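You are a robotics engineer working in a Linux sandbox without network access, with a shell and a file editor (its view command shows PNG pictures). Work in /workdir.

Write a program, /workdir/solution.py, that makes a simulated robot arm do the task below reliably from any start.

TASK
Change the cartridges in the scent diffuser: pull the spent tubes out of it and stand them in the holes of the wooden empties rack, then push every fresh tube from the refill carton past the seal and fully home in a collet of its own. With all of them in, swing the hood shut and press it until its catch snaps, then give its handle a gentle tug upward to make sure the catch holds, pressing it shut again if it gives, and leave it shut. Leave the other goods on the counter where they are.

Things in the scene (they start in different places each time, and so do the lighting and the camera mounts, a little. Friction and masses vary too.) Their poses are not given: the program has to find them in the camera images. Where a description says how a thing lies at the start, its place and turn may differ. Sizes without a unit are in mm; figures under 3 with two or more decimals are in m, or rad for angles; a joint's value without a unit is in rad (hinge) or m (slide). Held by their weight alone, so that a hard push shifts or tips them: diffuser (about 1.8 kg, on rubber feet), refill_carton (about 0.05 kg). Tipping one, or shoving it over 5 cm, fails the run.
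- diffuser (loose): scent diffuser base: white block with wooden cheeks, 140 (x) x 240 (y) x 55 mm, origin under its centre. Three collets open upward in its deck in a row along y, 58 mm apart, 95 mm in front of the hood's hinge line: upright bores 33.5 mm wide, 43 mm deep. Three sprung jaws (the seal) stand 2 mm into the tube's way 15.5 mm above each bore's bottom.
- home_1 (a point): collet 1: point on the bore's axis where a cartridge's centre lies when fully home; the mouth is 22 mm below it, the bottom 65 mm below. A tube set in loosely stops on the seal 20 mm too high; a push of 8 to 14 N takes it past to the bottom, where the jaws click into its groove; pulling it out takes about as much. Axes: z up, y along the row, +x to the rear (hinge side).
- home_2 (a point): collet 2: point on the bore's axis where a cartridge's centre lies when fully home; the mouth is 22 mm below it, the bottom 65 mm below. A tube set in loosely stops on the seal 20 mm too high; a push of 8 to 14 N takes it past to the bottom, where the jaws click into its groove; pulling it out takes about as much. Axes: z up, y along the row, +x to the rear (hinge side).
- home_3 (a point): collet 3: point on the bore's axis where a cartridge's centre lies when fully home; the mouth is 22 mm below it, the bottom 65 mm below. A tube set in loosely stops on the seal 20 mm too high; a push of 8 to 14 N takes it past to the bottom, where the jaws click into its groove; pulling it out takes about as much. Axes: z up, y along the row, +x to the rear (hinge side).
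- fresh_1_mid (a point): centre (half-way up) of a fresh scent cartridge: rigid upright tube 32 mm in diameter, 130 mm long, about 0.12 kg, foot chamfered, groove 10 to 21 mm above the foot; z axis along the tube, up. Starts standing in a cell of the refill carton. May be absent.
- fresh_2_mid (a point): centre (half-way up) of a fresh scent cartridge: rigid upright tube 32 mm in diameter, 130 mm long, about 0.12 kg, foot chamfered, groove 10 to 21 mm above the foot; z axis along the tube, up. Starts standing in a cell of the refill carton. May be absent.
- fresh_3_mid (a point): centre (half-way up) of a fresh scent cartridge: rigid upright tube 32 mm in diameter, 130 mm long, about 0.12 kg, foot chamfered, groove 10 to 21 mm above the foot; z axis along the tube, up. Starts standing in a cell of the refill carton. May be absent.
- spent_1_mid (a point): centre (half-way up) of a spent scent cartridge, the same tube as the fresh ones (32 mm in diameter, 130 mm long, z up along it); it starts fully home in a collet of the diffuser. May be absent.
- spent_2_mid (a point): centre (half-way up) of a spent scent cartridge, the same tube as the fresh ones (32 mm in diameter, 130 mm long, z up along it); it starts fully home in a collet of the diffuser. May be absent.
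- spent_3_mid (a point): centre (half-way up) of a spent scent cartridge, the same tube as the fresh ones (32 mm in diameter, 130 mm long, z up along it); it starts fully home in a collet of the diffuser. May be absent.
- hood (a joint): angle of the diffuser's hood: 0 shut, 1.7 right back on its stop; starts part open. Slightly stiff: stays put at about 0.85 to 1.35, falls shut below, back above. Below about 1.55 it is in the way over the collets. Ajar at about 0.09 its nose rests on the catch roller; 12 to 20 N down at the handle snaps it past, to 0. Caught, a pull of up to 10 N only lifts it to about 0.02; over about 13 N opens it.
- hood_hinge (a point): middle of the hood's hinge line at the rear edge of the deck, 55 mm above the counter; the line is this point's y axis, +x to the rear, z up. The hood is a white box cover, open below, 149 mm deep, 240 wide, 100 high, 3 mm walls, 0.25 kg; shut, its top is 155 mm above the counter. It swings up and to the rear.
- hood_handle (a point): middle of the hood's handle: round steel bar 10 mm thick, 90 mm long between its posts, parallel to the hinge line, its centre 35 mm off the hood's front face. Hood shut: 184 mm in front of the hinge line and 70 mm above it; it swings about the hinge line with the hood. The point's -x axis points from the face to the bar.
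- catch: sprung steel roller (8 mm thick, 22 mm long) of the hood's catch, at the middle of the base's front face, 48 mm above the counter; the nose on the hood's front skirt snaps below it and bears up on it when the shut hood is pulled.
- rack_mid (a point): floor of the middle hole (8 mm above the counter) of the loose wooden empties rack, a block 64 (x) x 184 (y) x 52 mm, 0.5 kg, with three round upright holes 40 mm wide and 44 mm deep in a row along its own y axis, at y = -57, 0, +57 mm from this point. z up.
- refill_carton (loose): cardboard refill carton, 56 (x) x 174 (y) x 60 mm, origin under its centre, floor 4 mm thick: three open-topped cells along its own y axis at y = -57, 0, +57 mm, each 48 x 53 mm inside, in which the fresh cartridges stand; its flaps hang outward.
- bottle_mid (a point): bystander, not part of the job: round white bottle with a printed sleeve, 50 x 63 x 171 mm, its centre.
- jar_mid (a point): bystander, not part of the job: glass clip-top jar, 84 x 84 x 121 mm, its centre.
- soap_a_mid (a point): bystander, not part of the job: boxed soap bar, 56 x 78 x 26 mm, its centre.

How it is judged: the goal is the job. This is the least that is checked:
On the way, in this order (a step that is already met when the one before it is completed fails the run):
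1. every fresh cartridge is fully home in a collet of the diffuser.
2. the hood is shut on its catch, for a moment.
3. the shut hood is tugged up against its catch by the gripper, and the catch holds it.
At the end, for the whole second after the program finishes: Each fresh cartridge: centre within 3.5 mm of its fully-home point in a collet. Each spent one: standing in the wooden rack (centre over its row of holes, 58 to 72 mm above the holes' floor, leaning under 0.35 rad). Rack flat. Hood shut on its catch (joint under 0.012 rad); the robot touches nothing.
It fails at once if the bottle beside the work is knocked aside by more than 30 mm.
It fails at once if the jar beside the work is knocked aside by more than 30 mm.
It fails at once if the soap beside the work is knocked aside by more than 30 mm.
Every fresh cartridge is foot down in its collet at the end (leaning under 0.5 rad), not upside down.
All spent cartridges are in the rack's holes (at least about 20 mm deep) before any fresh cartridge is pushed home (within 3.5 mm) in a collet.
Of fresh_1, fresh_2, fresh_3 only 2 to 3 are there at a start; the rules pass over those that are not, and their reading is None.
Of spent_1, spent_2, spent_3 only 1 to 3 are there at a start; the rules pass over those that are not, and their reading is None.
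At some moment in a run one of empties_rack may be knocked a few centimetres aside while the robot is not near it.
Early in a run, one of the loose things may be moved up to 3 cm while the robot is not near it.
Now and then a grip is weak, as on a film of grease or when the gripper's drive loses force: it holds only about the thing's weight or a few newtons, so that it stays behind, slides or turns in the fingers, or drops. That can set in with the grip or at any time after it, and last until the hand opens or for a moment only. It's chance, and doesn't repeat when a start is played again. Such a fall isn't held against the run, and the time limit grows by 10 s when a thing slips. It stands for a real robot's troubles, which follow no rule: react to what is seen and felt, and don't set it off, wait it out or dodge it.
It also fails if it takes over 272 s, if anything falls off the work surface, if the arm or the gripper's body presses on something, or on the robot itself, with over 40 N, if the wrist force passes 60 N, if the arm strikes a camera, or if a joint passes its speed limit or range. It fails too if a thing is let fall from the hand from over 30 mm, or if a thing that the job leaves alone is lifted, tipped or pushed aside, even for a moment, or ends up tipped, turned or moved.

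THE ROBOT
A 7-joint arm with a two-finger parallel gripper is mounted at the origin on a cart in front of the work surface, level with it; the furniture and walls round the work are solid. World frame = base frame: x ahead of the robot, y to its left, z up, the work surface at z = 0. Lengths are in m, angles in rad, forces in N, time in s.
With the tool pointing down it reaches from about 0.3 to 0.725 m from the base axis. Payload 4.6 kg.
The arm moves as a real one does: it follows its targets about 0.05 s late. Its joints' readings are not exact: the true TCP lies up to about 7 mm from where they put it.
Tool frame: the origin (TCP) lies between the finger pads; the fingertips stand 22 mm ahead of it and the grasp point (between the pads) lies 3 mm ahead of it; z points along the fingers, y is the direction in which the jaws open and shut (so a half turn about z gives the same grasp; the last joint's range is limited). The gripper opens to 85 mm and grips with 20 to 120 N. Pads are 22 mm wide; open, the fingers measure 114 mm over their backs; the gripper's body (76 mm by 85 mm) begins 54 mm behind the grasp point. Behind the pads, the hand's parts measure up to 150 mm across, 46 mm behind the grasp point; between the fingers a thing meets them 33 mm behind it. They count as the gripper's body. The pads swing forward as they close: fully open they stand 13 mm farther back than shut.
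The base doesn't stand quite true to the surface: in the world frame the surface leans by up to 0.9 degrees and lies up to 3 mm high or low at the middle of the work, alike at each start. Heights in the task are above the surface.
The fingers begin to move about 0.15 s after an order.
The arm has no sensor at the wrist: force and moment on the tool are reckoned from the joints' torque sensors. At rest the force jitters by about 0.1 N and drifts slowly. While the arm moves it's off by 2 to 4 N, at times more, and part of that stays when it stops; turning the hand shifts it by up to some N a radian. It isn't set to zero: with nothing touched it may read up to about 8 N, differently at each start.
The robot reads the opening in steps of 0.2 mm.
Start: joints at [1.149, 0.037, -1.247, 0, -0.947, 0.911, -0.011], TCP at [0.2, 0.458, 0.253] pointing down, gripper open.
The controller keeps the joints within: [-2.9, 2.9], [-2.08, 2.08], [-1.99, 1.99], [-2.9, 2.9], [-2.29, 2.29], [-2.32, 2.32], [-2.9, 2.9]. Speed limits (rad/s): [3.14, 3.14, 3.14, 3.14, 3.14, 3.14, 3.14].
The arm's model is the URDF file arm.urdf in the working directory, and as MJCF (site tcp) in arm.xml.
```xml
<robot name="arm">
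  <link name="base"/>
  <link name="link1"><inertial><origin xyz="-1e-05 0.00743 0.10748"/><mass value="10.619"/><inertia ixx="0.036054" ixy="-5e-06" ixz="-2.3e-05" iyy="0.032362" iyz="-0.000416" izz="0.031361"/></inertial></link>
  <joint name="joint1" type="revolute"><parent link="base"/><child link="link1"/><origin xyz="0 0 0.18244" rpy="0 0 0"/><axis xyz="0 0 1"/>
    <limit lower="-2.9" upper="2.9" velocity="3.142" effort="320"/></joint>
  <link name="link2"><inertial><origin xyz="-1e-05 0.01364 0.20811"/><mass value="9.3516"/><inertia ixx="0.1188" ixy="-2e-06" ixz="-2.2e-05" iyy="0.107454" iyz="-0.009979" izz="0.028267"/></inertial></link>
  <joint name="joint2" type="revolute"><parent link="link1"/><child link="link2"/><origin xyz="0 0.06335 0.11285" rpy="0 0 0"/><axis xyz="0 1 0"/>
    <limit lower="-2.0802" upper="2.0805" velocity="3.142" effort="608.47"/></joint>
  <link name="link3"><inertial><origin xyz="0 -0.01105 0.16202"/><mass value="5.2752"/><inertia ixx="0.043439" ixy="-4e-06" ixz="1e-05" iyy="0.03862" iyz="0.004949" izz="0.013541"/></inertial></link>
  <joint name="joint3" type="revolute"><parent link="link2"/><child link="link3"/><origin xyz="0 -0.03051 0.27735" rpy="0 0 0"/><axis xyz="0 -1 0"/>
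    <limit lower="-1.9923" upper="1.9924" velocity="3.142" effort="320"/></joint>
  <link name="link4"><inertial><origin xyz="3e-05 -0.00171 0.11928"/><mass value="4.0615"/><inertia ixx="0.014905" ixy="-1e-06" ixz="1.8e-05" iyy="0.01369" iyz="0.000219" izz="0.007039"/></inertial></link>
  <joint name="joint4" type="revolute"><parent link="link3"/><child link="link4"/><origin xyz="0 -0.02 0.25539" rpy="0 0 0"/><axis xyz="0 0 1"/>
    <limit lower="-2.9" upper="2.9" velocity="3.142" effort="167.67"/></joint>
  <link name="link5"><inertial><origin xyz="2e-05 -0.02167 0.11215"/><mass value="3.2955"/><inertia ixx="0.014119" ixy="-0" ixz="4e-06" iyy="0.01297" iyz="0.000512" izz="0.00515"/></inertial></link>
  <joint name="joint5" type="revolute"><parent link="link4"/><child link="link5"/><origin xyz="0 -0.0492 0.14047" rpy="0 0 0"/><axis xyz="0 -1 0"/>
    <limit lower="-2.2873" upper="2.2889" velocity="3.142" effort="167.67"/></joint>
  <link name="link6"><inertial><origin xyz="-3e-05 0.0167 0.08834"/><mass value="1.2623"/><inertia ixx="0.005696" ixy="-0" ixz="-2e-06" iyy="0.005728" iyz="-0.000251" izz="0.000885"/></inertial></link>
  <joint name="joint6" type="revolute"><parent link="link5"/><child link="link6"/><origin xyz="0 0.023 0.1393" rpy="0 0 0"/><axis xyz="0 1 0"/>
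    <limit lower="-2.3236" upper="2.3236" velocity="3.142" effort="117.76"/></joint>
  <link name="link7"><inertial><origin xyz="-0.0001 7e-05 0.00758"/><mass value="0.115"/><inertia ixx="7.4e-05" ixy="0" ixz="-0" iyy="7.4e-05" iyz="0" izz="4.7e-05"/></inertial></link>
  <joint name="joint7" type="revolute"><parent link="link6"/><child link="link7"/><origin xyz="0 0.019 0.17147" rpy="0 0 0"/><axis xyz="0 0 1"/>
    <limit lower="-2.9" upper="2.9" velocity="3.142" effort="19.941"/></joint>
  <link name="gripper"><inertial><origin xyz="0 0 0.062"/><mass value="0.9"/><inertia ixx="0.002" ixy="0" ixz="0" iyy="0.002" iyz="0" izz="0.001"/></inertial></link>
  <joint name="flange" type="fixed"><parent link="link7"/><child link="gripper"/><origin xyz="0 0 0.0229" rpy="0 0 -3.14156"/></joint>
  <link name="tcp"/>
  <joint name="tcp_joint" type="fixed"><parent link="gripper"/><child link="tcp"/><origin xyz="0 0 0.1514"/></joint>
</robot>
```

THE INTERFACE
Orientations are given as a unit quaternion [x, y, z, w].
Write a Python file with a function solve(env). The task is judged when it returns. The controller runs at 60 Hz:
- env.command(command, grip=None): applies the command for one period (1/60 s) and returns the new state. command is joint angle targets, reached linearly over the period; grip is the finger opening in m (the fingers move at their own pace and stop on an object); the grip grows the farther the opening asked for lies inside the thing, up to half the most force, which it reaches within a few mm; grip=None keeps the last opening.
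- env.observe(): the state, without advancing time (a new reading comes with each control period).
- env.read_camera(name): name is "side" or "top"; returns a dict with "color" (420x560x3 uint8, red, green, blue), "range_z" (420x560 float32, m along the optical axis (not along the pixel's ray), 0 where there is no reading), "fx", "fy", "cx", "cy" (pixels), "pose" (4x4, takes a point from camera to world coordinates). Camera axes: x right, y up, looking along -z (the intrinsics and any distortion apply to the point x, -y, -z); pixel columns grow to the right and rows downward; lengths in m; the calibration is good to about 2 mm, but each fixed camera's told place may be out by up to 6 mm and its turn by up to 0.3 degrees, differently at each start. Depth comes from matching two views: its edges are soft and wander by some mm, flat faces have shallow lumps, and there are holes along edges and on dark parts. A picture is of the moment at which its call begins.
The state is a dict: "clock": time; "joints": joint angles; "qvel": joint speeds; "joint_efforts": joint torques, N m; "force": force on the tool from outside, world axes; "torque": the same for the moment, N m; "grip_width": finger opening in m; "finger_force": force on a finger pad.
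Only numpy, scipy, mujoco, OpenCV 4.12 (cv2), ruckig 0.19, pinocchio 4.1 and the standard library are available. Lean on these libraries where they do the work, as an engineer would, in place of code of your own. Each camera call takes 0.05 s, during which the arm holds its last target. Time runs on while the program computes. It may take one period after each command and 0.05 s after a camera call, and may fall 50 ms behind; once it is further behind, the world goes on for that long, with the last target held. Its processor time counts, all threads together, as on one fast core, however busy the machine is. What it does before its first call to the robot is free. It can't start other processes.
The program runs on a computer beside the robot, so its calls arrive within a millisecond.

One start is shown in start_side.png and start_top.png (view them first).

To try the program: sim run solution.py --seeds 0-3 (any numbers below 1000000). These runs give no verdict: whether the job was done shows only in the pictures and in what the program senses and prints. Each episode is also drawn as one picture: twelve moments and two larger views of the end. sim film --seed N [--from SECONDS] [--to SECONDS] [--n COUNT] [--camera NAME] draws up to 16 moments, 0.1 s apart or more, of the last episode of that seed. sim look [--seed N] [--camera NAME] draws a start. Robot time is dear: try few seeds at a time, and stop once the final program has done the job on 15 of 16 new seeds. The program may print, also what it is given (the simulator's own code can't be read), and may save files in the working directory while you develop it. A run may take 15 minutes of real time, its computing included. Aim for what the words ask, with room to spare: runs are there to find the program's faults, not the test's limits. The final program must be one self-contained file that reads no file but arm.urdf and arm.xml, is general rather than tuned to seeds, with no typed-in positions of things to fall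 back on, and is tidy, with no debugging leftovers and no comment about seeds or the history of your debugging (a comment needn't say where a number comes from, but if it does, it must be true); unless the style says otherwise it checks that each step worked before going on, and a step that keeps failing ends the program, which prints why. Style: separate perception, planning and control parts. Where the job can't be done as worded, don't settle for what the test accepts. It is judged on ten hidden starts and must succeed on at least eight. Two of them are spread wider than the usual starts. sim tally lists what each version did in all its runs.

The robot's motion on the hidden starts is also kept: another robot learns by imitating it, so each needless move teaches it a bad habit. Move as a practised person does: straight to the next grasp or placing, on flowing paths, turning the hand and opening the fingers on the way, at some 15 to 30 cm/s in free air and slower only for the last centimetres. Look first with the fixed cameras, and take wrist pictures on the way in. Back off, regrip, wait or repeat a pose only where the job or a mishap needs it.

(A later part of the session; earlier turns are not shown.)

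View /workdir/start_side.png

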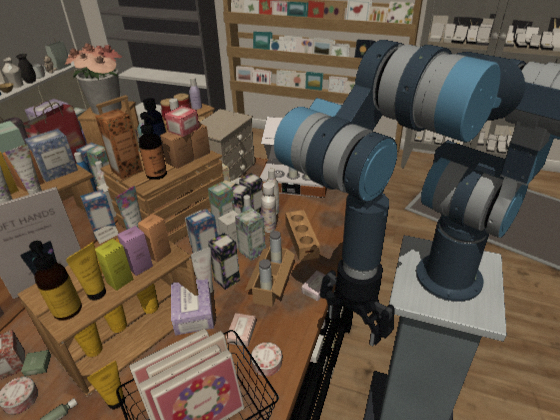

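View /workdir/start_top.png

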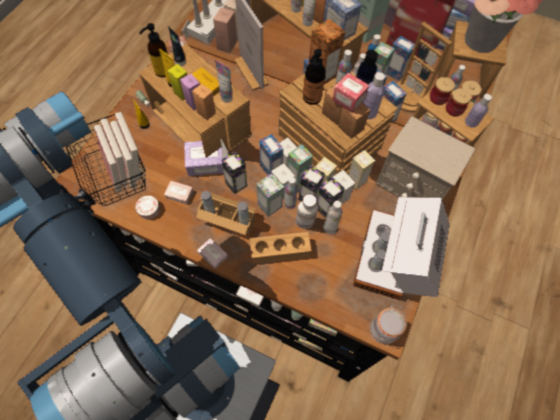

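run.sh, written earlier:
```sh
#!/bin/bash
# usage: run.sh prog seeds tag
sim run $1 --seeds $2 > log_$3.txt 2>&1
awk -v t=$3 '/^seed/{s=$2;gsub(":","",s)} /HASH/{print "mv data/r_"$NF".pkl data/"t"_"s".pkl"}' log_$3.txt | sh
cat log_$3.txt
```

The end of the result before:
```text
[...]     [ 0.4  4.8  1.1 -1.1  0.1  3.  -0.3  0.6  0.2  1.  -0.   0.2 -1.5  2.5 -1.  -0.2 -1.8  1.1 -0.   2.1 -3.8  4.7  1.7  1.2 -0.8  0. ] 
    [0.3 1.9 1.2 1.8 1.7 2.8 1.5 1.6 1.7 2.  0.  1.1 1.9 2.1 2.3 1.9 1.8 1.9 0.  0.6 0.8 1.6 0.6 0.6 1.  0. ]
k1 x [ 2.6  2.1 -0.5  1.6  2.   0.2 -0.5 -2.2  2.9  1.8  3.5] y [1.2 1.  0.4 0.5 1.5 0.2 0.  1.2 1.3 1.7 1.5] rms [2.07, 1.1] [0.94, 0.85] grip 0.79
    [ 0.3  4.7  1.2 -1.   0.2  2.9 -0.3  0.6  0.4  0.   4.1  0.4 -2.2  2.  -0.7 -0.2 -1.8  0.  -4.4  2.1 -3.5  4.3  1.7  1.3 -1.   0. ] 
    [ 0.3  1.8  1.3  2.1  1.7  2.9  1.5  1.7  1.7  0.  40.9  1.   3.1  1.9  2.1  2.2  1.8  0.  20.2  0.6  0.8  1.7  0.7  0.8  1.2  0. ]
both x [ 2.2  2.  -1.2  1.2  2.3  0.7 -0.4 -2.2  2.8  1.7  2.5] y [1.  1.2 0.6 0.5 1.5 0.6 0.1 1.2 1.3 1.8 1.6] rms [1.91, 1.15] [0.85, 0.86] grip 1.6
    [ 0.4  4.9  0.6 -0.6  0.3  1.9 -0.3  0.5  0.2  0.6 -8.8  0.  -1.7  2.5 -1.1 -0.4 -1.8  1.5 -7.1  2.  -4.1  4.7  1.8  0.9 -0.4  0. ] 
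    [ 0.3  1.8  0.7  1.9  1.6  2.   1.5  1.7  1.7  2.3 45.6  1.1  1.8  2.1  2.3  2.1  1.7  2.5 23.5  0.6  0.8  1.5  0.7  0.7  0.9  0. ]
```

```bash
cd /workdir; cat > v.py <<'E'
from tune import *
cap=lambda d:[('arc(foot + TUBE_LENGTH * UP, TUBE_RADIUS, 24)',f'arc(foot + (TUBE_LENGTH+{d}) * UP, TUBE_RADIUS, 24)')]
ring=lambda d:[('(0.0321, 0.1743), (0.0292, 0.1514)',f'(0.0321, 0.1743+{d}), (0.0292, 0.1514+{d})')]
run('cap+2',cap(.002));run('cap+1',cap(.001));run('ring+2',ring(.002));run('ring-2',ring(-.002))
run('shared.4',[('/ 0.2 ** 2','/ 0.4 ** 2')])
run('sides only',[('def standing_tube_outline(foot, eye):','def standing_tube_outline(foot, eye):\n    if eye[1]>.5: return cylinder_outline(foot, UP, eye, sides=[(TUBE_RADIUS, 0.075, 0.123)])'),('np.eye(3) + 0.002 ** 2','np.eye(3) + 0.003 ** 2')])
E
OMP_NUM_THREADS=1 OPENBLAS_NUM_THREADS=1 python v.py
```

```text
cap+2 x [ 2.2  1.7 -0.8  2.   2.7  0.5 -0.8 -3.1  3.5  2.3  7. ] y [0.7 1.1 0.1 0.5 1.4 0.4 0.6 1.2 1.3 1.7 2.4] rms [2.96, 1.22] [1.12, 0.9] grip 0.84
    [ 0.4  4.7  0.9 -0.9  0.4  3.5 -0.1  0.7  0.2  0.1 -2.6  2.7 -0.4 -0.7 -1.7  2.1 -4.1  4.9  1.9  1.  -0.7  0. ] 
    [0.3 1.9 1.7 1.6 2.2 2.1 1.8 1.8 1.7 0.9 2.9 2.1 2.3 2.2 1.9 0.7 1.2 1.9 0.8 0.8 1.2 0. ]
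cap+1 x [ 1.9  1.8 -0.6  1.7  2.5  0.4 -0.8 -2.6  3.4  2.1  4. ] y [0.6 1.1 0.2 0.6 1.4 0.4 0.6 1.2 1.3 1.7 1.2] rms [2.25, 1.04] [0.95, 0.85] grip 0.73
    [ 0.4  4.7  1.  -1.   0.2  3.1 -0.2  0.6  0.3  0.3 -2.2  2.5 -0.6 -0.4 -1.8  2.1 -3.8  4.7  1.7  1.2 -1.   0. ] 
    [0.3 1.9 1.7 1.6 2.  2.2 1.6 1.8 1.8 0.9 2.8 2.2 2.2 2.1 1.9 0.6 1.1 1.8 0.8 0.7 1.3 0. ]
ring+2 x [ 2.3  2.  -0.   1.4  2.2  0.1 -0.5 -2.4  2.6  2.   3.7] y [1.  1.  0.1 0.5 1.3 0.2 0.4 1.1 1.2 1.6 0.8] rms [2.07, 0.96] [0.94, 0.82] grip -0.18
    [ 0.2  4.3  1.3 -0.6  0.3  2.7 -0.2  0.7  0.2  0.7 -1.5  3.2 -0.4  0.1 -1.9  2.5 -2.1  2.7  1.2  2.2 -2.4  0. ] 
    [0.4 1.9 1.6 1.5 1.8 2.4 1.4 1.7 1.8 1.  2.7 2.3 2.3 2.1 1.9 0.6 1.1 1.6 0.9 0.7 1.2 0. ]
ring-2 x [ 2.4  2.4 -0.2  1.7  2.5  0.7 -0.7 -2.4  3.2  1.8  3.6] y [1.3 1.2 0.6 0.7 1.5 0.6 0.8 1.2 1.5 1.8 1.4] rms [2.23, 1.21] [0.88, 0.86] grip 1.38
    [ 0.5  5.   1.2 -1.   0.3  2.8 -0.4  0.6  0.5  0.  -2.3  1.2 -1.  -0.7 -1.7  1.8 -4.8  6.1  2.2  0.8  0.1  0. ] 
    [0.3 1.9 1.6 1.5 2.  2.3 1.5 1.8 1.8 1.  2.7 2.2 2.2 2.1 1.9 0.7 1.1 1.9 0.7 0.7 1.2 0. ]
shared.4 x [ 2.2  2.1  0.7  1.8  2.7  0.3 -0.5 -2.9  3.2  2.   4.1] y [0.8 1.  0.3 0.5 1.5 0.3 0.7 1.1 1.3 1.9 1.5] rms [2.36, 1.11] [0.84, 0.85] grip 0.34
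    [ 0.4  4.6  1.4 -0.6  0.6  2.4 -0.5  0.6  0.5  0.5 -1.7  2.5 -0.7 -0.  -1.8  1.9 -3.3  4.4  1.7  1.7 -1.2  0. ] 
    [0.3 1.9 1.7 1.5 1.7 2.3 1.5 1.6 1.6 1.1 2.6 2.3 2.1 1.9 1.8 0.6 1.  1.5 0.8 0.7 1.2 0. ]
sides only x [ 1.5  2.  -0.3  1.2  0.8  0.7 -0.6 -2.   2.2  0.7  2.1] y [1.  1.1 0.2 0.5 1.5 0.5 0.5 1.2 1.3 1.8 1.4] rms [1.43, 1.12] [0.85, 0.78] grip 0.74
    [ 0.3  4.5  1.  -0.6  0.6  2.  -0.3  0.8 -0.1  0.4 -1.8  1.3 -1.3  0.3 -1.6  2.3 -3.2  4.   1.6  1.5 -1.1  0. ] 
    [0.3 2.  1.1 1.5 1.6 2.2 1.5 1.7 1.3 1.  2.7 2.  2.4 1.9 1.8 0.5 1.  1.5 0.8 0.6 0.9 0. ]
```

```bash
cd /workdir; python - <<'E'
from ed import *
rep('''def standing_tube_outline(foot, eye):
    return np.vstack([arc(foot + TUBE_LENGTH * UP, TUBE_RADIUS, 24),
                      cylinder_outline(foot, UP, eye, sides=[(TUBE_RADIUS, 0.075, 0.123)])])
''','''def standing_tube_outline(foot, eye, cap=True):
    sides = cylinder_outline(foot, UP, eye, sides=[(TUBE_RADIUS, 0.075, 0.123)])
    return np.vstack([arc(foot + TUBE_LENGTH * UP, TUBE_RADIUS, 24), sides]) if cap else sides
''')
rep('standing_tube_outline(self.fresh_foot(cell), side.eye)','standing_tube_outline(self.fresh_foot(cell), side.eye, cap=False)')
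rep('''        key = f"fresh{cell}"
        return picture.align(lambda: self._fresh_outline(self.belief[key], picture), [key], least=0.4)''','''        # At the side camera's low angle the cap's edges run together; only the tube's sides are exact.
        return picture.align(lambda: standing_tube_outline(self.fresh_foot(cell), picture.eye, cap=picture.name == "top"),
                             [f"fresh{cell}"], least=0.4)''')
rep('np.eye(3) + 0.002 ** 2','np.eye(3) + 0.003 ** 2')
cut('    def see_hand(','    def check_collets','''    def see_hand(self, pictures):
        """Tie the arm to the cameras by the round parts of its wrist."""
        for picture in pictures:
            def outline():
                position, axes = self.belief.hand(picture.joints)
                return cylinder_outline(position, -axes[:, 2], picture.eye,
                                        sides=[(0.0321, 0.185, 0.26), (0.0377, 0.116, 0.148)],
                                        rims=[(0.0321, 0.175), (0.0292, 0.152)])

            # From above, the forearm hides much of the wrist, and a wide search would lock onto other edges.
            shift = self._image_shift(picture, outline(), 0.02) if picture.name == "side" else np.zeros(3)
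            picture.align(outline, self.HAND_KEYS, shift, least=0.5 if picture.name == "side" else 0.35)

''')
import ed
ed.s=ed.s.replace('see_hand(side)','see_hand([side])').replace('see_hand(pictures[0])','see_hand(pictures[:1])')
rep('''        pictures = see.take("top", "side")
        see.check_collets(pictures[:1])
''','''        pictures = see.take("top", "side")
        see.see_hand(pictures[:1])
        see.check_collets(pictures[:1])
''')
rep('''    def pick(self, pose, opening, doubt):
        self.travel(pose, 0.075 * UP, opening, slow_end=[(0.02, 0.08)], slow_start=[(0.01, 0.1)])
''','''    def pick(self, pose, opening, doubt, look=False):
        self.travel(pose, 0.075 * UP, opening, slow_end=[(0.015, 0.09)], slow_start=[(0.01, 0.1)])
        if look:
            self.hand.set_fingers(2 * TUBE_RADIUS + 0.008)
            self.see.see_hand(self.see.take("side", "top"))
''')
rep('self.pick(grips[cell][1], self.TUBE_OPENING, 0.002)','self.pick(grips[cell][1], self.TUBE_OPENING, 0.003, look=True)')
ed.s=ed.s.replace('begin_opening(','set_fingers(')
rep('''        except LostGrip:
            see.fresh.add(cell)
''','''        except LostGrip:
            self.peek(hand.pose[:3]-grips0[:3])
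            see.fresh.add(cell)
''')
rep('''        free = set(range(3)) - see.loaded
''','''        grips0 = hand.pose
        free = set(range(3)) - see.loaded
''')
rep('''        free = set(range(3)) - see.racked
''','''        grips0 = hand.pose
        free = set(range(3)) - see.racked
''')
rep('''            see.loaded.add(collet)
            raise''','''            self.peek(hand.pose[:3]-grips0[:3])
            see.loaded.add(collet)
            raise''')
rep('''    def back_off(self):''','''    def peek(self, d):
        if np.linalg.norm(d[:2]) > 0.01:
            print("DROP", d, self.hand.state["clock"])
            self.way_out = 0.05*UP
            self.travel(np.array([.2,.458,.253,-.41,0,0]), 0*UP)
            self.see.take("top", "top", "side")
            raise Failure("dropped")

    def back_off(self):''')
save()
E
cat > summ.sh <<'E'
grep -v -E "HASH|drawn|printed|swing|survey|check_collets|see_hood|peaks" $1 | awk '/^seed/{printf "\n%s\n", $0; next} /fuse|lower|press cpu|tug cpu/{gsub(/cpu[0-9]+|np.float64|array|np\./,""); gsub(/ +/," "); printf "%s |", $0; next} {printf "\n   >>%s\n", $0}'
grep peaks $1 | grep -o "{.*" | tr '\n' ' '
E
time ./run.sh dev.py 11-22 c >/dev/null; sh summ.sh log_c.txt
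```

```text

seed 11: ran (32.0 s, 0.37 s of it while the program computed)
 fuse diffuser [-0.1 0.6 -0.1] True | 12.03 lower -1.2 | fuse diffuser [-0. 0.3 -0. ] True | 19.47 lower -1.0 | fuse diffuser [ 0.3 0.2 -0.4] True | 26.93 lower -0.4 |
   >>    putting in a fresh cartridge: the hand met something

   >>    stopped: stuck with a tube in the hand

seed 12: ran (18.39 s, 0.36 s of it while the program computed)
 fuse diffuser [-0.2 3.3 -1. ] True |
   >>    the rack has been moved
 12.89 lower -2.4 |
   >>    putting in a fresh cartridge: the hand met something

   >>    stopped: stuck with a tube in the hand

seed 13: ran (17.22 s, 0.4 s of it while the program computed)
 fuse diffuser [-0.2 0.6 -0.3] True | 11.50 lower -0.5 |
   >>    putting in a fresh cartridge: the hand met something

   >>    stopped: stuck with a tube in the hand

seed 14: ran (46.68 s, 0.6 s of it while the program computed)
 fuse diffuser [-0.2 2.1 -0.6] True | 14.06 lower -0.7 | fuse diffuser [ 0. 0.8 -0.6] True |
   >>    the rack has been moved
 24.36 lower -0.6 | fuse diffuser [ 0.2 0.6 -0.5] True | 34.14 lower 5.8 | fuse rack [-0.3 0.2 -5.8] False | 40.49 lower -2.5 | fuse diffuser [0.1 0.8 2.5] True |
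   >>    putting in a fresh cartridge: the hand met something

   >>    stopped: stuck with a tube in the hand

seed 15: ran (31.81 s, 0.38 s of it while the program computed)
 fuse diffuser [-0.1 1.2 -0.4] True | 13.14 lower -2.8 | 19.59 lower 0.5 | fuse diffuser [ 0.5 0.6 -0.5] True | 26.01 lower 0.3 | fuse diffuser [ 0.7 0.3 -0.3] True |
   >>    putting in a fresh cartridge: the hand met something

   >>    stopped: stuck with a tube in the hand

seed 16: ran (53.95 s, 0.63 s of it while the program computed)

   >>    the rack has been moved
 fuse diffuser [-0.1 -0.7 -0.3] True | 12.82 lower 0.2 | fuse diffuser [ 0.3 -0.4 -0.5] True | 21.79 lower 0.3 | 28.09 lower 0.0 | fuse diffuser [-0.3 0.3 -0. ] True | 34.89 lower 4.9 |
   >>    the tube slid in the fingers: pushing it again
 37.33 lower 20.1 | 42.38 lower 0.1 | fuse diffuser [ 0.5 0.3 -0.1] True | 48.99 press (True, (-0.022), ([-0.2, -0.6, 4.5])) | 50.12 tug (True_, (-0.016), ([-0.7, -0.3, 4.7])) |
seed 17: ran (56.47 s, 0.45 s of it while the program computed)
 fuse diffuser [-0. 0.1 -0. ] True | 12.10 lower -0.7 | fuse diffuser [ 0.3 0.2 -0.4] True | 19.03 lower -0.5 | 26.48 lower 0.2 | fuse diffuser [ 0.2 0.2 -0.2] True | 35.38 lower -0.2 | fuse diffuser [-0.1 0. 0.2] True | 44.87 lower -0.2 | fuse diffuser [0.7 0.3 0.2] True | 51.30 press (True, (-0.02), ([-0.9, -0.8, 4.9])) | 52.43 tug (True_, (-0.015), ([-1.6, -0.5, 5.2])) |
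seed 18: ran (1.67 s, 0.22 s of it while the program computed)

   >>    stopped: the carton with the fresh cartridges was not found

seed 19: ran (17.99 s, 0.39 s of it while the program computed)
 fuse diffuser [-0.1 2.5 -0.5] True | 13.51 lower 42.8 |
   >>    the tube landed on the rim
 14.22 lower 42.7 |
   >>    the tube landed on the rim
 14.99 lower 42.9 |
   >>    the tube landed on the rim
 15.69 lower 42.8 |
   >>    the tube landed on the rim
 16.38 lower 42.7 |
   >>    the tube landed on the rim

   >>    taking out a spent cartridge: the hand met something

   >>    stopped: stuck with a tube in the hand

seed 20: ran (58.23 s, 0.66 s of it while the program computed)

   >>    the rack has been moved
 fuse diffuser [ 0.2 0.2 -0.2] True | 12.78 lower -0.7 | fuse diffuser [ 0.3 0.4 -0.4] True |
   >>    taking out a spent cartridge: the tube slipped out of the fingers
 fuse diffuser [ 0.1 0.1 -8.1] True | 24.56 lower -0.2 | fuse diffuser [ 0.2 0.3 -0.3] True | 33.36 lower 1.1 | 39.44 lower 21.2 |
   >>    the tube slid in the fingers: pushing it again
 41.42 lower 19.7 | 46.99 lower -0.1 | fuse diffuser [0.5 1.1 0.1] True | 53.36 press (True, (-0.016), ([-0.5, -0.7, 4.2])) | 54.46 tug (True_, (-0.009), ([-1.2, -0.9, 4.2])) |
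seed 21: ran (26.92 s, 0.33 s of it while the program computed)
 fuse diffuser [ 0.1 1.2 -0.1] True | 12.21 lower -2.0 | fuse diffuser [ 0.3 0.3 -0.3] True | 21.24 lower -0.8 |
   >>    putting in a fresh cartridge: the hand met something

   >>    stopped: stuck with a tube in the hand

seed 22: ran (23.31 s, 0.51 s of it while the program computed)

   >>    the rack has been moved
 fuse diffuser [ 0.3 0.3 -0.3] True |
   >>    taking out a spent cartridge: the tube slipped out of the fingers
 fuse diffuser [ 0.1 0.2 -8.1] True | 17.27 lower -2.8 |
   >>    putting in a fresh cartridge: the hand met something

   >>    stopped: stuck with a tube in the hand

   >>12 run
{'wrist_N': 18.75, 'joint_speed': 0.3} {'wrist_N': 14.71, 'joint_speed': 0.52} {'wrist_N': 17.03, 'joint_speed': 0.33} {'wrist_N': 18.2, 'joint_speed': 0.31} {'wrist_N': 22.33, 'joint_speed': 0.42} {'wrist_N': 24.3, 'joint_speed': 0.46} {'wrist_N': 21.4, 'joint_speed': 0.32} {'wrist_N': 0.03, 'joint_speed': 0.0} {'wrist_N': 33.94, 'joint_speed': 0.24} {'wrist_N': 24.18, 'joint_speed': 0.27} {'wrist_N': 18.38, 'joint_speed': 0.47} {'wrist_N': 17.48, 'joint_speed': 0.46} 

real	13m45.881s
user	0m0.143s
sys	0m0.089s
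```

```bash
cd /workdir; ls data | tr '\n' ' '; python w.py c_13 15.5 17.3 pics/a1.png; python w.py c_19 11 18 pics/a2.png; python - <<'E'
from off import *
cv2.imwrite('pics/a.png',np.hstack([cv2.resize(cv2.imread(f'pics/a{i}.png'),None,fx=.55,fy=.8,interpolation=cv2.INTER_AREA) for i in(1,2)]))
import pickle
r=pickle.load(open('data/c_18.pkl','rb'));c=r['pics'][0][2]
ims=[cv2.resize(c['color'][150:330,150:450,::-1],None,fx=3,fy=3,interpolation=cv2.INTER_CUBIC)]
LK=list(looks(L('c_19')));row=[]
for P,ps,t in LK:
    print(t,[p.name for p in ps],P.belief['rack'])
for i in(2,3):
    P,ps,t=LK[i];p=ps[0];u=p.project(P.hole(1)).astype(int);row.append(overlay(p,outs(P,p),(u[0]-56,u[1]-80,u[0]+56,u[1]+55),4))
cv2.imwrite('pics/b.png',np.hstack(ims+row))
E
```

View /workdir/pics/a.png

View /workdir/pics/b.png

```text
a_0.pkl a_1.pkl a_2.pkl a_3.pkl b_10.pkl b_3.pkl b_4.pkl b_5.pkl b_6.pkl b_7.pkl b_8.pkl b_9.pkl c_11.pkl c_12.pkl c_13.pkl c_14.pkl c_15.pkl c_16.pkl c_17.pkl c_18.pkl c_19.pkl c_20.pkl c_21.pkl c_22.pkl e1_0.pkl e1_1.pkl e2_1.pkl res.pkl s0.pkl s1.pkl s10.pkl s11.pkl s12.pkl s13.pkl s14.pkl s15.pkl s2.pkl s3.pkl s4.pkl s5.pkl s6.pkl s7.pkl s8.pkl s9.pkl 0.0 ['top', 'top', 'side'] [0. 0. 0.]
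4.1417 ['side', 'top'] [0.443 0.347 1.325]
6.6917 ['side', 'top'] [0.441 0.347 1.323]
12.9083 ['side'] [0.44  0.345 1.323]
```

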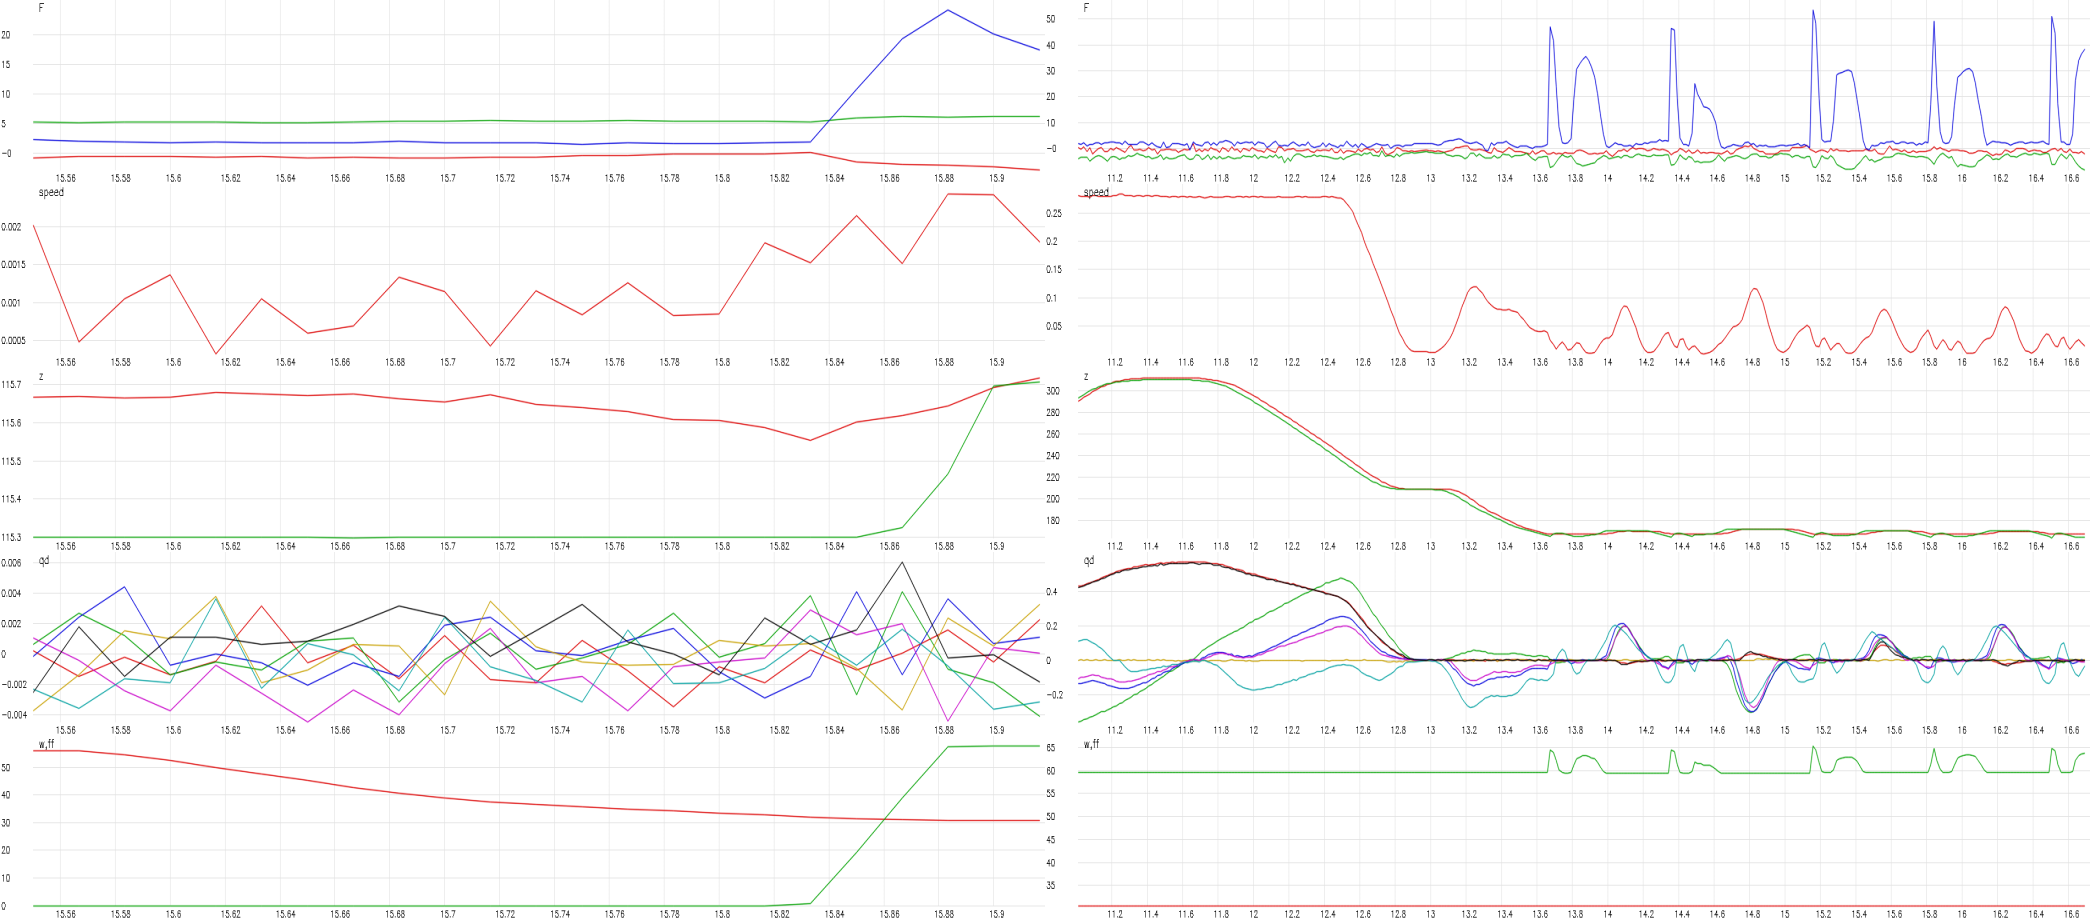

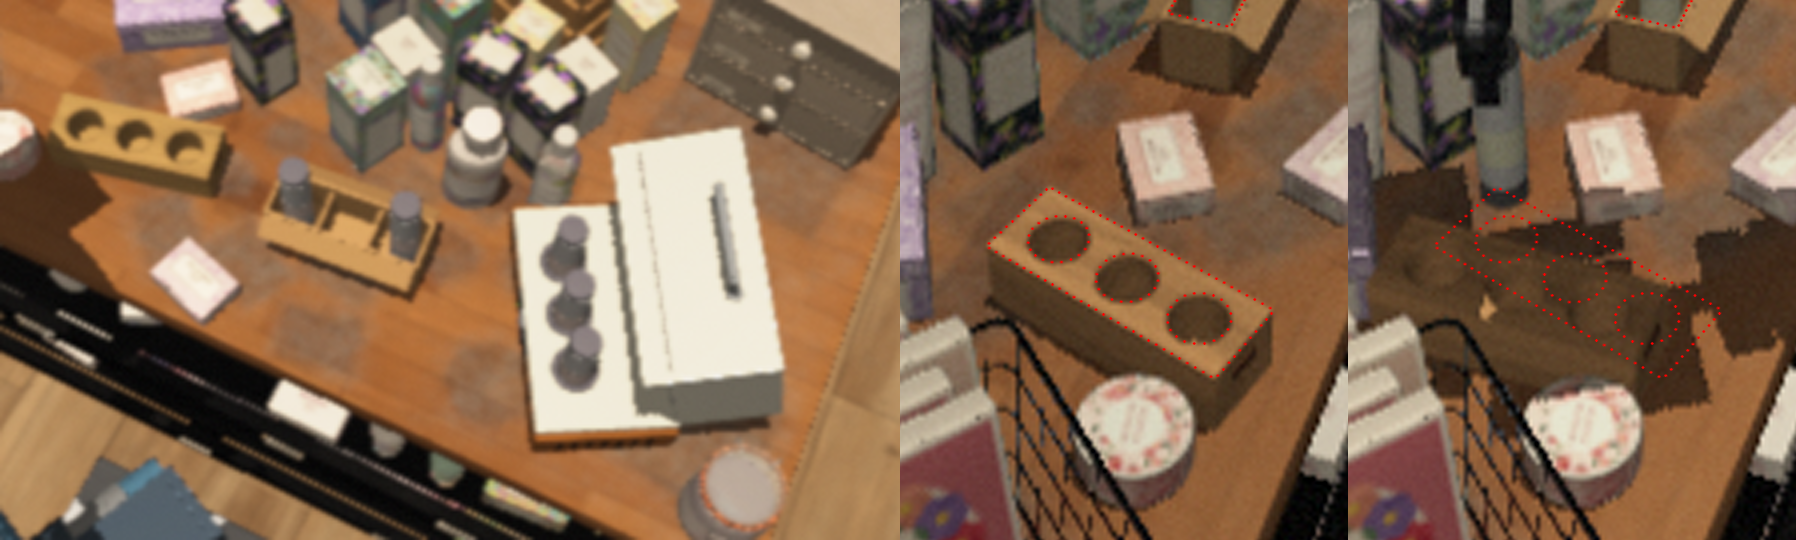

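```bash
cd /workdir; cat > v.py <<'E'
from off import *
r=pickle.load(open('data/c_18.pkl','rb'))
src=open('solution.py').read().replace('''            if caps[Plan.cells(found)] > 0.3''','''            print(score,pose,cell,fit,caps[Plan.cells(found)],height[Plan.cells(found)],colour[Plan.cells(found)],raised[Plan.cells(found)])
            if caps[Plan.cells(found)] > 0.3''');exec(src,vars(S))
for e in [Fake(r['pics'])]+[start(s) for s in (0,6,11,13)]:
    P=S.Perception(e,S.Belief(S.Arm()))
    try:P.survey()
    except S.Failure as f:print(f)
    print()
import glob
top=S.box_corners((-.025,.025),np.linspace(-.085,.085,18),(.052,));top=np.vstack([top,S.box_corners((-.012,0,.012),(-.085,-.0285,.0285,.085),(.052,))])
out=S.rectangle(.05,.11,.052)[::2,0]
def dscore(p,pose,shifts):
    a=p.above(S.to_counter(pose,top)+shifts[:,None]);b=p.above(S.to_counter(pose,out)+shifts[:,None])
    return np.where(a>.025,.5,np.exp(-(a/.014)**2)).mean(1)+np.where(b>.025,.5,np.clip(-b/.02,0,1)).mean(1)
sh=S.shift_grid(.06,.005);near=np.linalg.norm(sh,axis=1)<.011
for f in sorted(glob.glob('data/[bc]_*.pkl')):
    if f.endswith('c_18.pkl'):continue
    LK=list(looks(L(f[5:-4])))
    for i,(P,ps,t) in enumerate(LK):
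        if len(ps)==1 and ps[0].name=='side':
            s=dscore(ps[0],P.belief['rack'],sh);mv=(LK[i+1][0].belief['rack']-P.belief['rack']) if i+1<len(LK) else 0
            e=P._search(ps,P._rack_outline,P.belief['rack'],.003,0,.0015)[0]
            print(f[5:-4],round(t,1),'edge %.2f near %.2f far %.2f'%(e,s[near].max(),s[~near].max()),(sh[s.argmax(),:2]*1e3).round(0),'true',np.round(mv*1e3))
E
OMP_NUM_THREADS=1 python v.py
```

```text
1.318751335144043 [np.float64(0.4699999999999998), np.float64(0.0350000000000007), np.float64(0.1308996938995747)] 0 0.6243861 0.11111111 0.090171985 [86.191 82.023 77.285] 0.07054399
1.318751335144043 [np.float64(0.4699999999999998), np.float64(0.0350000000000007), np.float64(0.1308996938995747)] 1 0.39816424 0.0 0.032465518 [97.235 70.314 40.377] 0.016570978
1.318751335144043 [np.float64(0.4699999999999998), np.float64(0.0350000000000007), np.float64(0.1308996938995747)] 2 0.6357271 1.0 0.1297282 [141.844 129.688 128.844] 0.11099704
the carton with the fresh cartridges was not found

1.554120421409607 [np.float64(0.4499999999999998), np.float64(0.19000000000000083), np.float64(0.1308996938995747)] 0 0.56930333 1.0 0.13506043 [131.225 130.83  126.131] 0.100050114
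1.554120421409607 [np.float64(0.4499999999999998), np.float64(0.19000000000000083), np.float64(0.1308996938995747)] 1 0.5736721 1.0 0.13146716 [131.223 131.    126.219] 0.094593205
1.554120421409607 [np.float64(0.4499999999999998), np.float64(0.19000000000000083), np.float64(0.1308996938995747)] 2 0.6052125 1.0 0.12145789 [130.031 129.75  125.539] 0.083770454

1.333876132965088 [np.float64(0.5049999999999998), np.float64(0.18000000000000083), np.float64(0.0)] 0 0.655382 1.0 0.13020925 [139.   135.75 139.75] 0.11521691
1.333876132965088 [np.float64(0.5049999999999998), np.float64(0.18000000000000083), np.float64(0.0)] 1 0.28116938 0.0 0.016412359 [169.458 121.208  81.614] 0.005837925
1.333876132965088 [np.float64(0.5049999999999998), np.float64(0.18000000000000083), np.float64(0.0)] 2 0.7636061 1.0 0.12718025 [135.188 132.911 136.594] 0.118652225

1.332995891571045 [np.float64(0.48999999999999977), np.float64(0.21500000000000086), np.float64(0.0)] 0 0.63110965 1.0 0.12587681 [131.16  128.033 128.754] 0.10831611
1.332995891571045 [np.float64(0.48999999999999977), np.float64(0.21500000000000086), np.float64(0.0)] 1 0.34604132 0.0 0.035399616 [177.043 128.758  79.658] 0.011711702
1.332995891571045 [np.float64(0.48999999999999977), np.float64(0.21500000000000086), np.float64(0.0)] 2 0.71293145 1.0 0.11910118 [134.316 130.977 131.785] 0.107358694

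1.4164742231369019 [np.float64(0.47999999999999976), np.float64(0.2700000000000009), np.float64(0.0)] 0 0.3046239 0.0 0.05570264 [196.137 151.066  97.   ] 0.013586298
1.4164742231369019 [np.float64(0.47999999999999976), np.float64(0.2700000000000009), np.float64(0.0)] 1 0.67096394 0.8888889 0.1192524 [135.781 126.781 127.781] 0.074597165
1.4164742231369019 [np.float64(0.47999999999999976), np.float64(0.2700000000000009), np.float64(0.0)] 2 0.6284937 1.0 0.12058572 [134.157 125.938 126.157] 0.09968822

b_10 11.3 edge 0.33 near 1.56 far 1.60 [-5. 10.] true [-0.  0.  0.]
b_3 11.4 edge 0.64 near 1.57 far 1.57 [-5.  0.] true [-0.  0.  0.]
b_3 22.1 edge 0.36 near 1.57 far 1.55 [-5.  0.] true [0. 0. 0.]
b_3 30.2 edge 0.47 near 1.56 far 1.51 [-5.  5.] true [-0.  0.  0.]
b_4 11.3 edge 0.83 near 1.58 far 1.56 [-5.  5.] true [-0. -0.  1.]
b_4 18.1 edge 0.59 near 1.60 far 1.61 [-5. 10.] true [ 0. -0. -0.]
b_4 26.0 edge 0.58 near 1.57 far 1.53 [ 0. -5.] true [-0. -0.  0.]
b_5 12.1 edge 0.77 near 1.76 far 1.76 [ 0. 10.] true [-0. -0.  1.]
b_6 11.3 edge 0.23 near 1.12 far 1.82 [-5. 50.] true [-2. 42. -0.]
b_7 13.0 edge 0.76 near 1.83 far 1.85 [-10.  15.] true [-0. -0.  0.]
b_7 22.7 edge 0.23 near 1.58 far 1.83 [-60.  30.] true [-56.  16.  -1.]
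b_7 32.8 edge 0.69 near 1.69 far 1.68 [ 0. 10.] true [ 0. -0. -0.]
b_8 11.5 edge 0.70 near 1.46 far 1.42 [ 0. 10.] true [ 0. -0. -0.]
b_8 18.3 edge 0.60 near 1.48 far 1.46 [ 0. 10.] true [-0. -0. -1.]
b_9 11.7 edge 0.87 near 1.67 far 1.65 [-5.  5.] true [-0. -0.  1.]
b_9 18.9 edge 0.79 near 1.57 far 1.56 [-5.  5.] true [ 0. -0.  0.]
c_11 11.4 edge 0.75 near 1.59 far 1.61 [-5. 10.] true [-0.  0.  0.]
c_11 18.6 edge 0.66 near 1.52 far 1.55 [-5. 10.] true [0. 0. 0.]
c_11 26.0 edge 0.46 near 1.62 far 1.59 [0. 5.] true [0. 0. 0.]
c_12 12.1 edge 0.15 near 1.04 far 1.34 [20. 40.] true [22. 29.  3.]
c_13 10.9 edge 0.52 near 1.50 far 1.59 [ 0. 20.] true [-0. -0.  0.]
c_14 13.5 edge 0.53 near 1.73 far 1.70 [-5.  5.] true [ 0. -0. -0.]
c_14 23.3 edge 0.14 near 1.49 far 1.79 [  5. -20.] true [  7. -28.  40.]
c_14 33.2 edge 0.43 near 1.74 far 1.69 [0. 5.] true [0. 0. 2.]
c_15 12.5 edge 0.74 near 1.79 far 1.78 [0. 5.] true [ 0. -0.  0.]
c_16 12.2 edge 0.76 near 1.81 far 1.81 [-5. 10.] true [ 0.  0. -0.]
c_16 20.9 edge 0.64 near 1.65 far 1.62 [ 0. 10.] true [-0.  0.  0.]
c_17 11.5 edge 0.55 near 1.68 far 1.69 [ 0. 15.] true [ 0.  0. -0.]
c_17 18.1 edge 0.58 near 1.72 far 1.72 [-5. 10.] true [-0. -0.  0.]
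c_19 12.9 edge 0.13 near 1.09 far 1.22 [30. 35.] true 0.0
c_20 12.2 edge 0.68 near 1.80 far 1.80 [-5. 10.] true [-0.  0.  1.]
c_20 23.6 edge 0.73 near 1.82 far 1.77 [0. 5.] true [ 0.  0. -0.]
c_20 32.4 edge 0.62 near 1.70 far 1.67 [0. 5.] true [ 0.  0. -0.]
c_21 11.6 edge 0.80 near 1.64 far 1.62 [0. 5.] true [ 0. -0. -0.]
c_21 20.3 edge 0.78 near 1.50 far 1.50 [-5. 10.] true [ 0. -0.  0.]
c_22 16.7 edge 0.85 near 1.83 far 1.73 [0. 5.] true [-0. -0. -0.]
```

```bash
cd /workdir; cat > slips.py <<'E'
from pl import *
import sys,glob
for f in sorted(glob.glob(f'data/{sys.argv[1]}_*.pkl')):
    n=f[5:-4]
    try:r=L(n)
    except IndexError: continue
    g=np.array([l[1] for l in r['log']]);ff=r['finger_force'];t=r['clock']
    for cmd,lo,hi in((.022,50,50),(.0083,15,18)):
        h=abs(g-cmd)<1e-6;on=False;ev=None
        for i in range(len(g)):
            if not h[i]:
                if ev: print(n,cmd,'weak',round(ev[0],2),'to release',round(t[i],2),'min',round(min(ev[1]),1),'med',round(np.median(ev[1]),1))
                on=False;ev=None;continue
            if ff[i]>hi:
                on=True
                if ev: print(n,cmd,'weak',round(ev[0],2),round(t[i],2),'min',round(min(ev[1]),1))
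                ev=None
            elif on and ff[i]<lo:
                ev=ev or (t[i],[]);ev[1].append(ff[i])
E
python slips.py c; python w.py c_20 35.5 43 pics/a.png; sed -n '/^# -* job/,$p' solution.py | head -5; wc -l solution.py
```

View /workdir/pics/a.png

```text
c_14 0.022 weak 31.82 31.96 min 10.2
c_14 0.022 weak 41.01 41.54 min 9.5
c_16 0.022 weak 35.12 35.29 min 6.7
c_20 0.022 weak 17.49 to release 18.23 min 0.0 med 23.3
c_20 0.022 weak 37.62 37.92 min 8.0
c_22 0.022 weak 9.8 to release 10.63 min 0.0 med 7.2
# --------------------------------------------------------------------------------------------- job

class Job:
    TRIES = 4
    ENTRY = 0.004                                    # height over a hole's rim from which a tube is felt in
1407 solution.py
```

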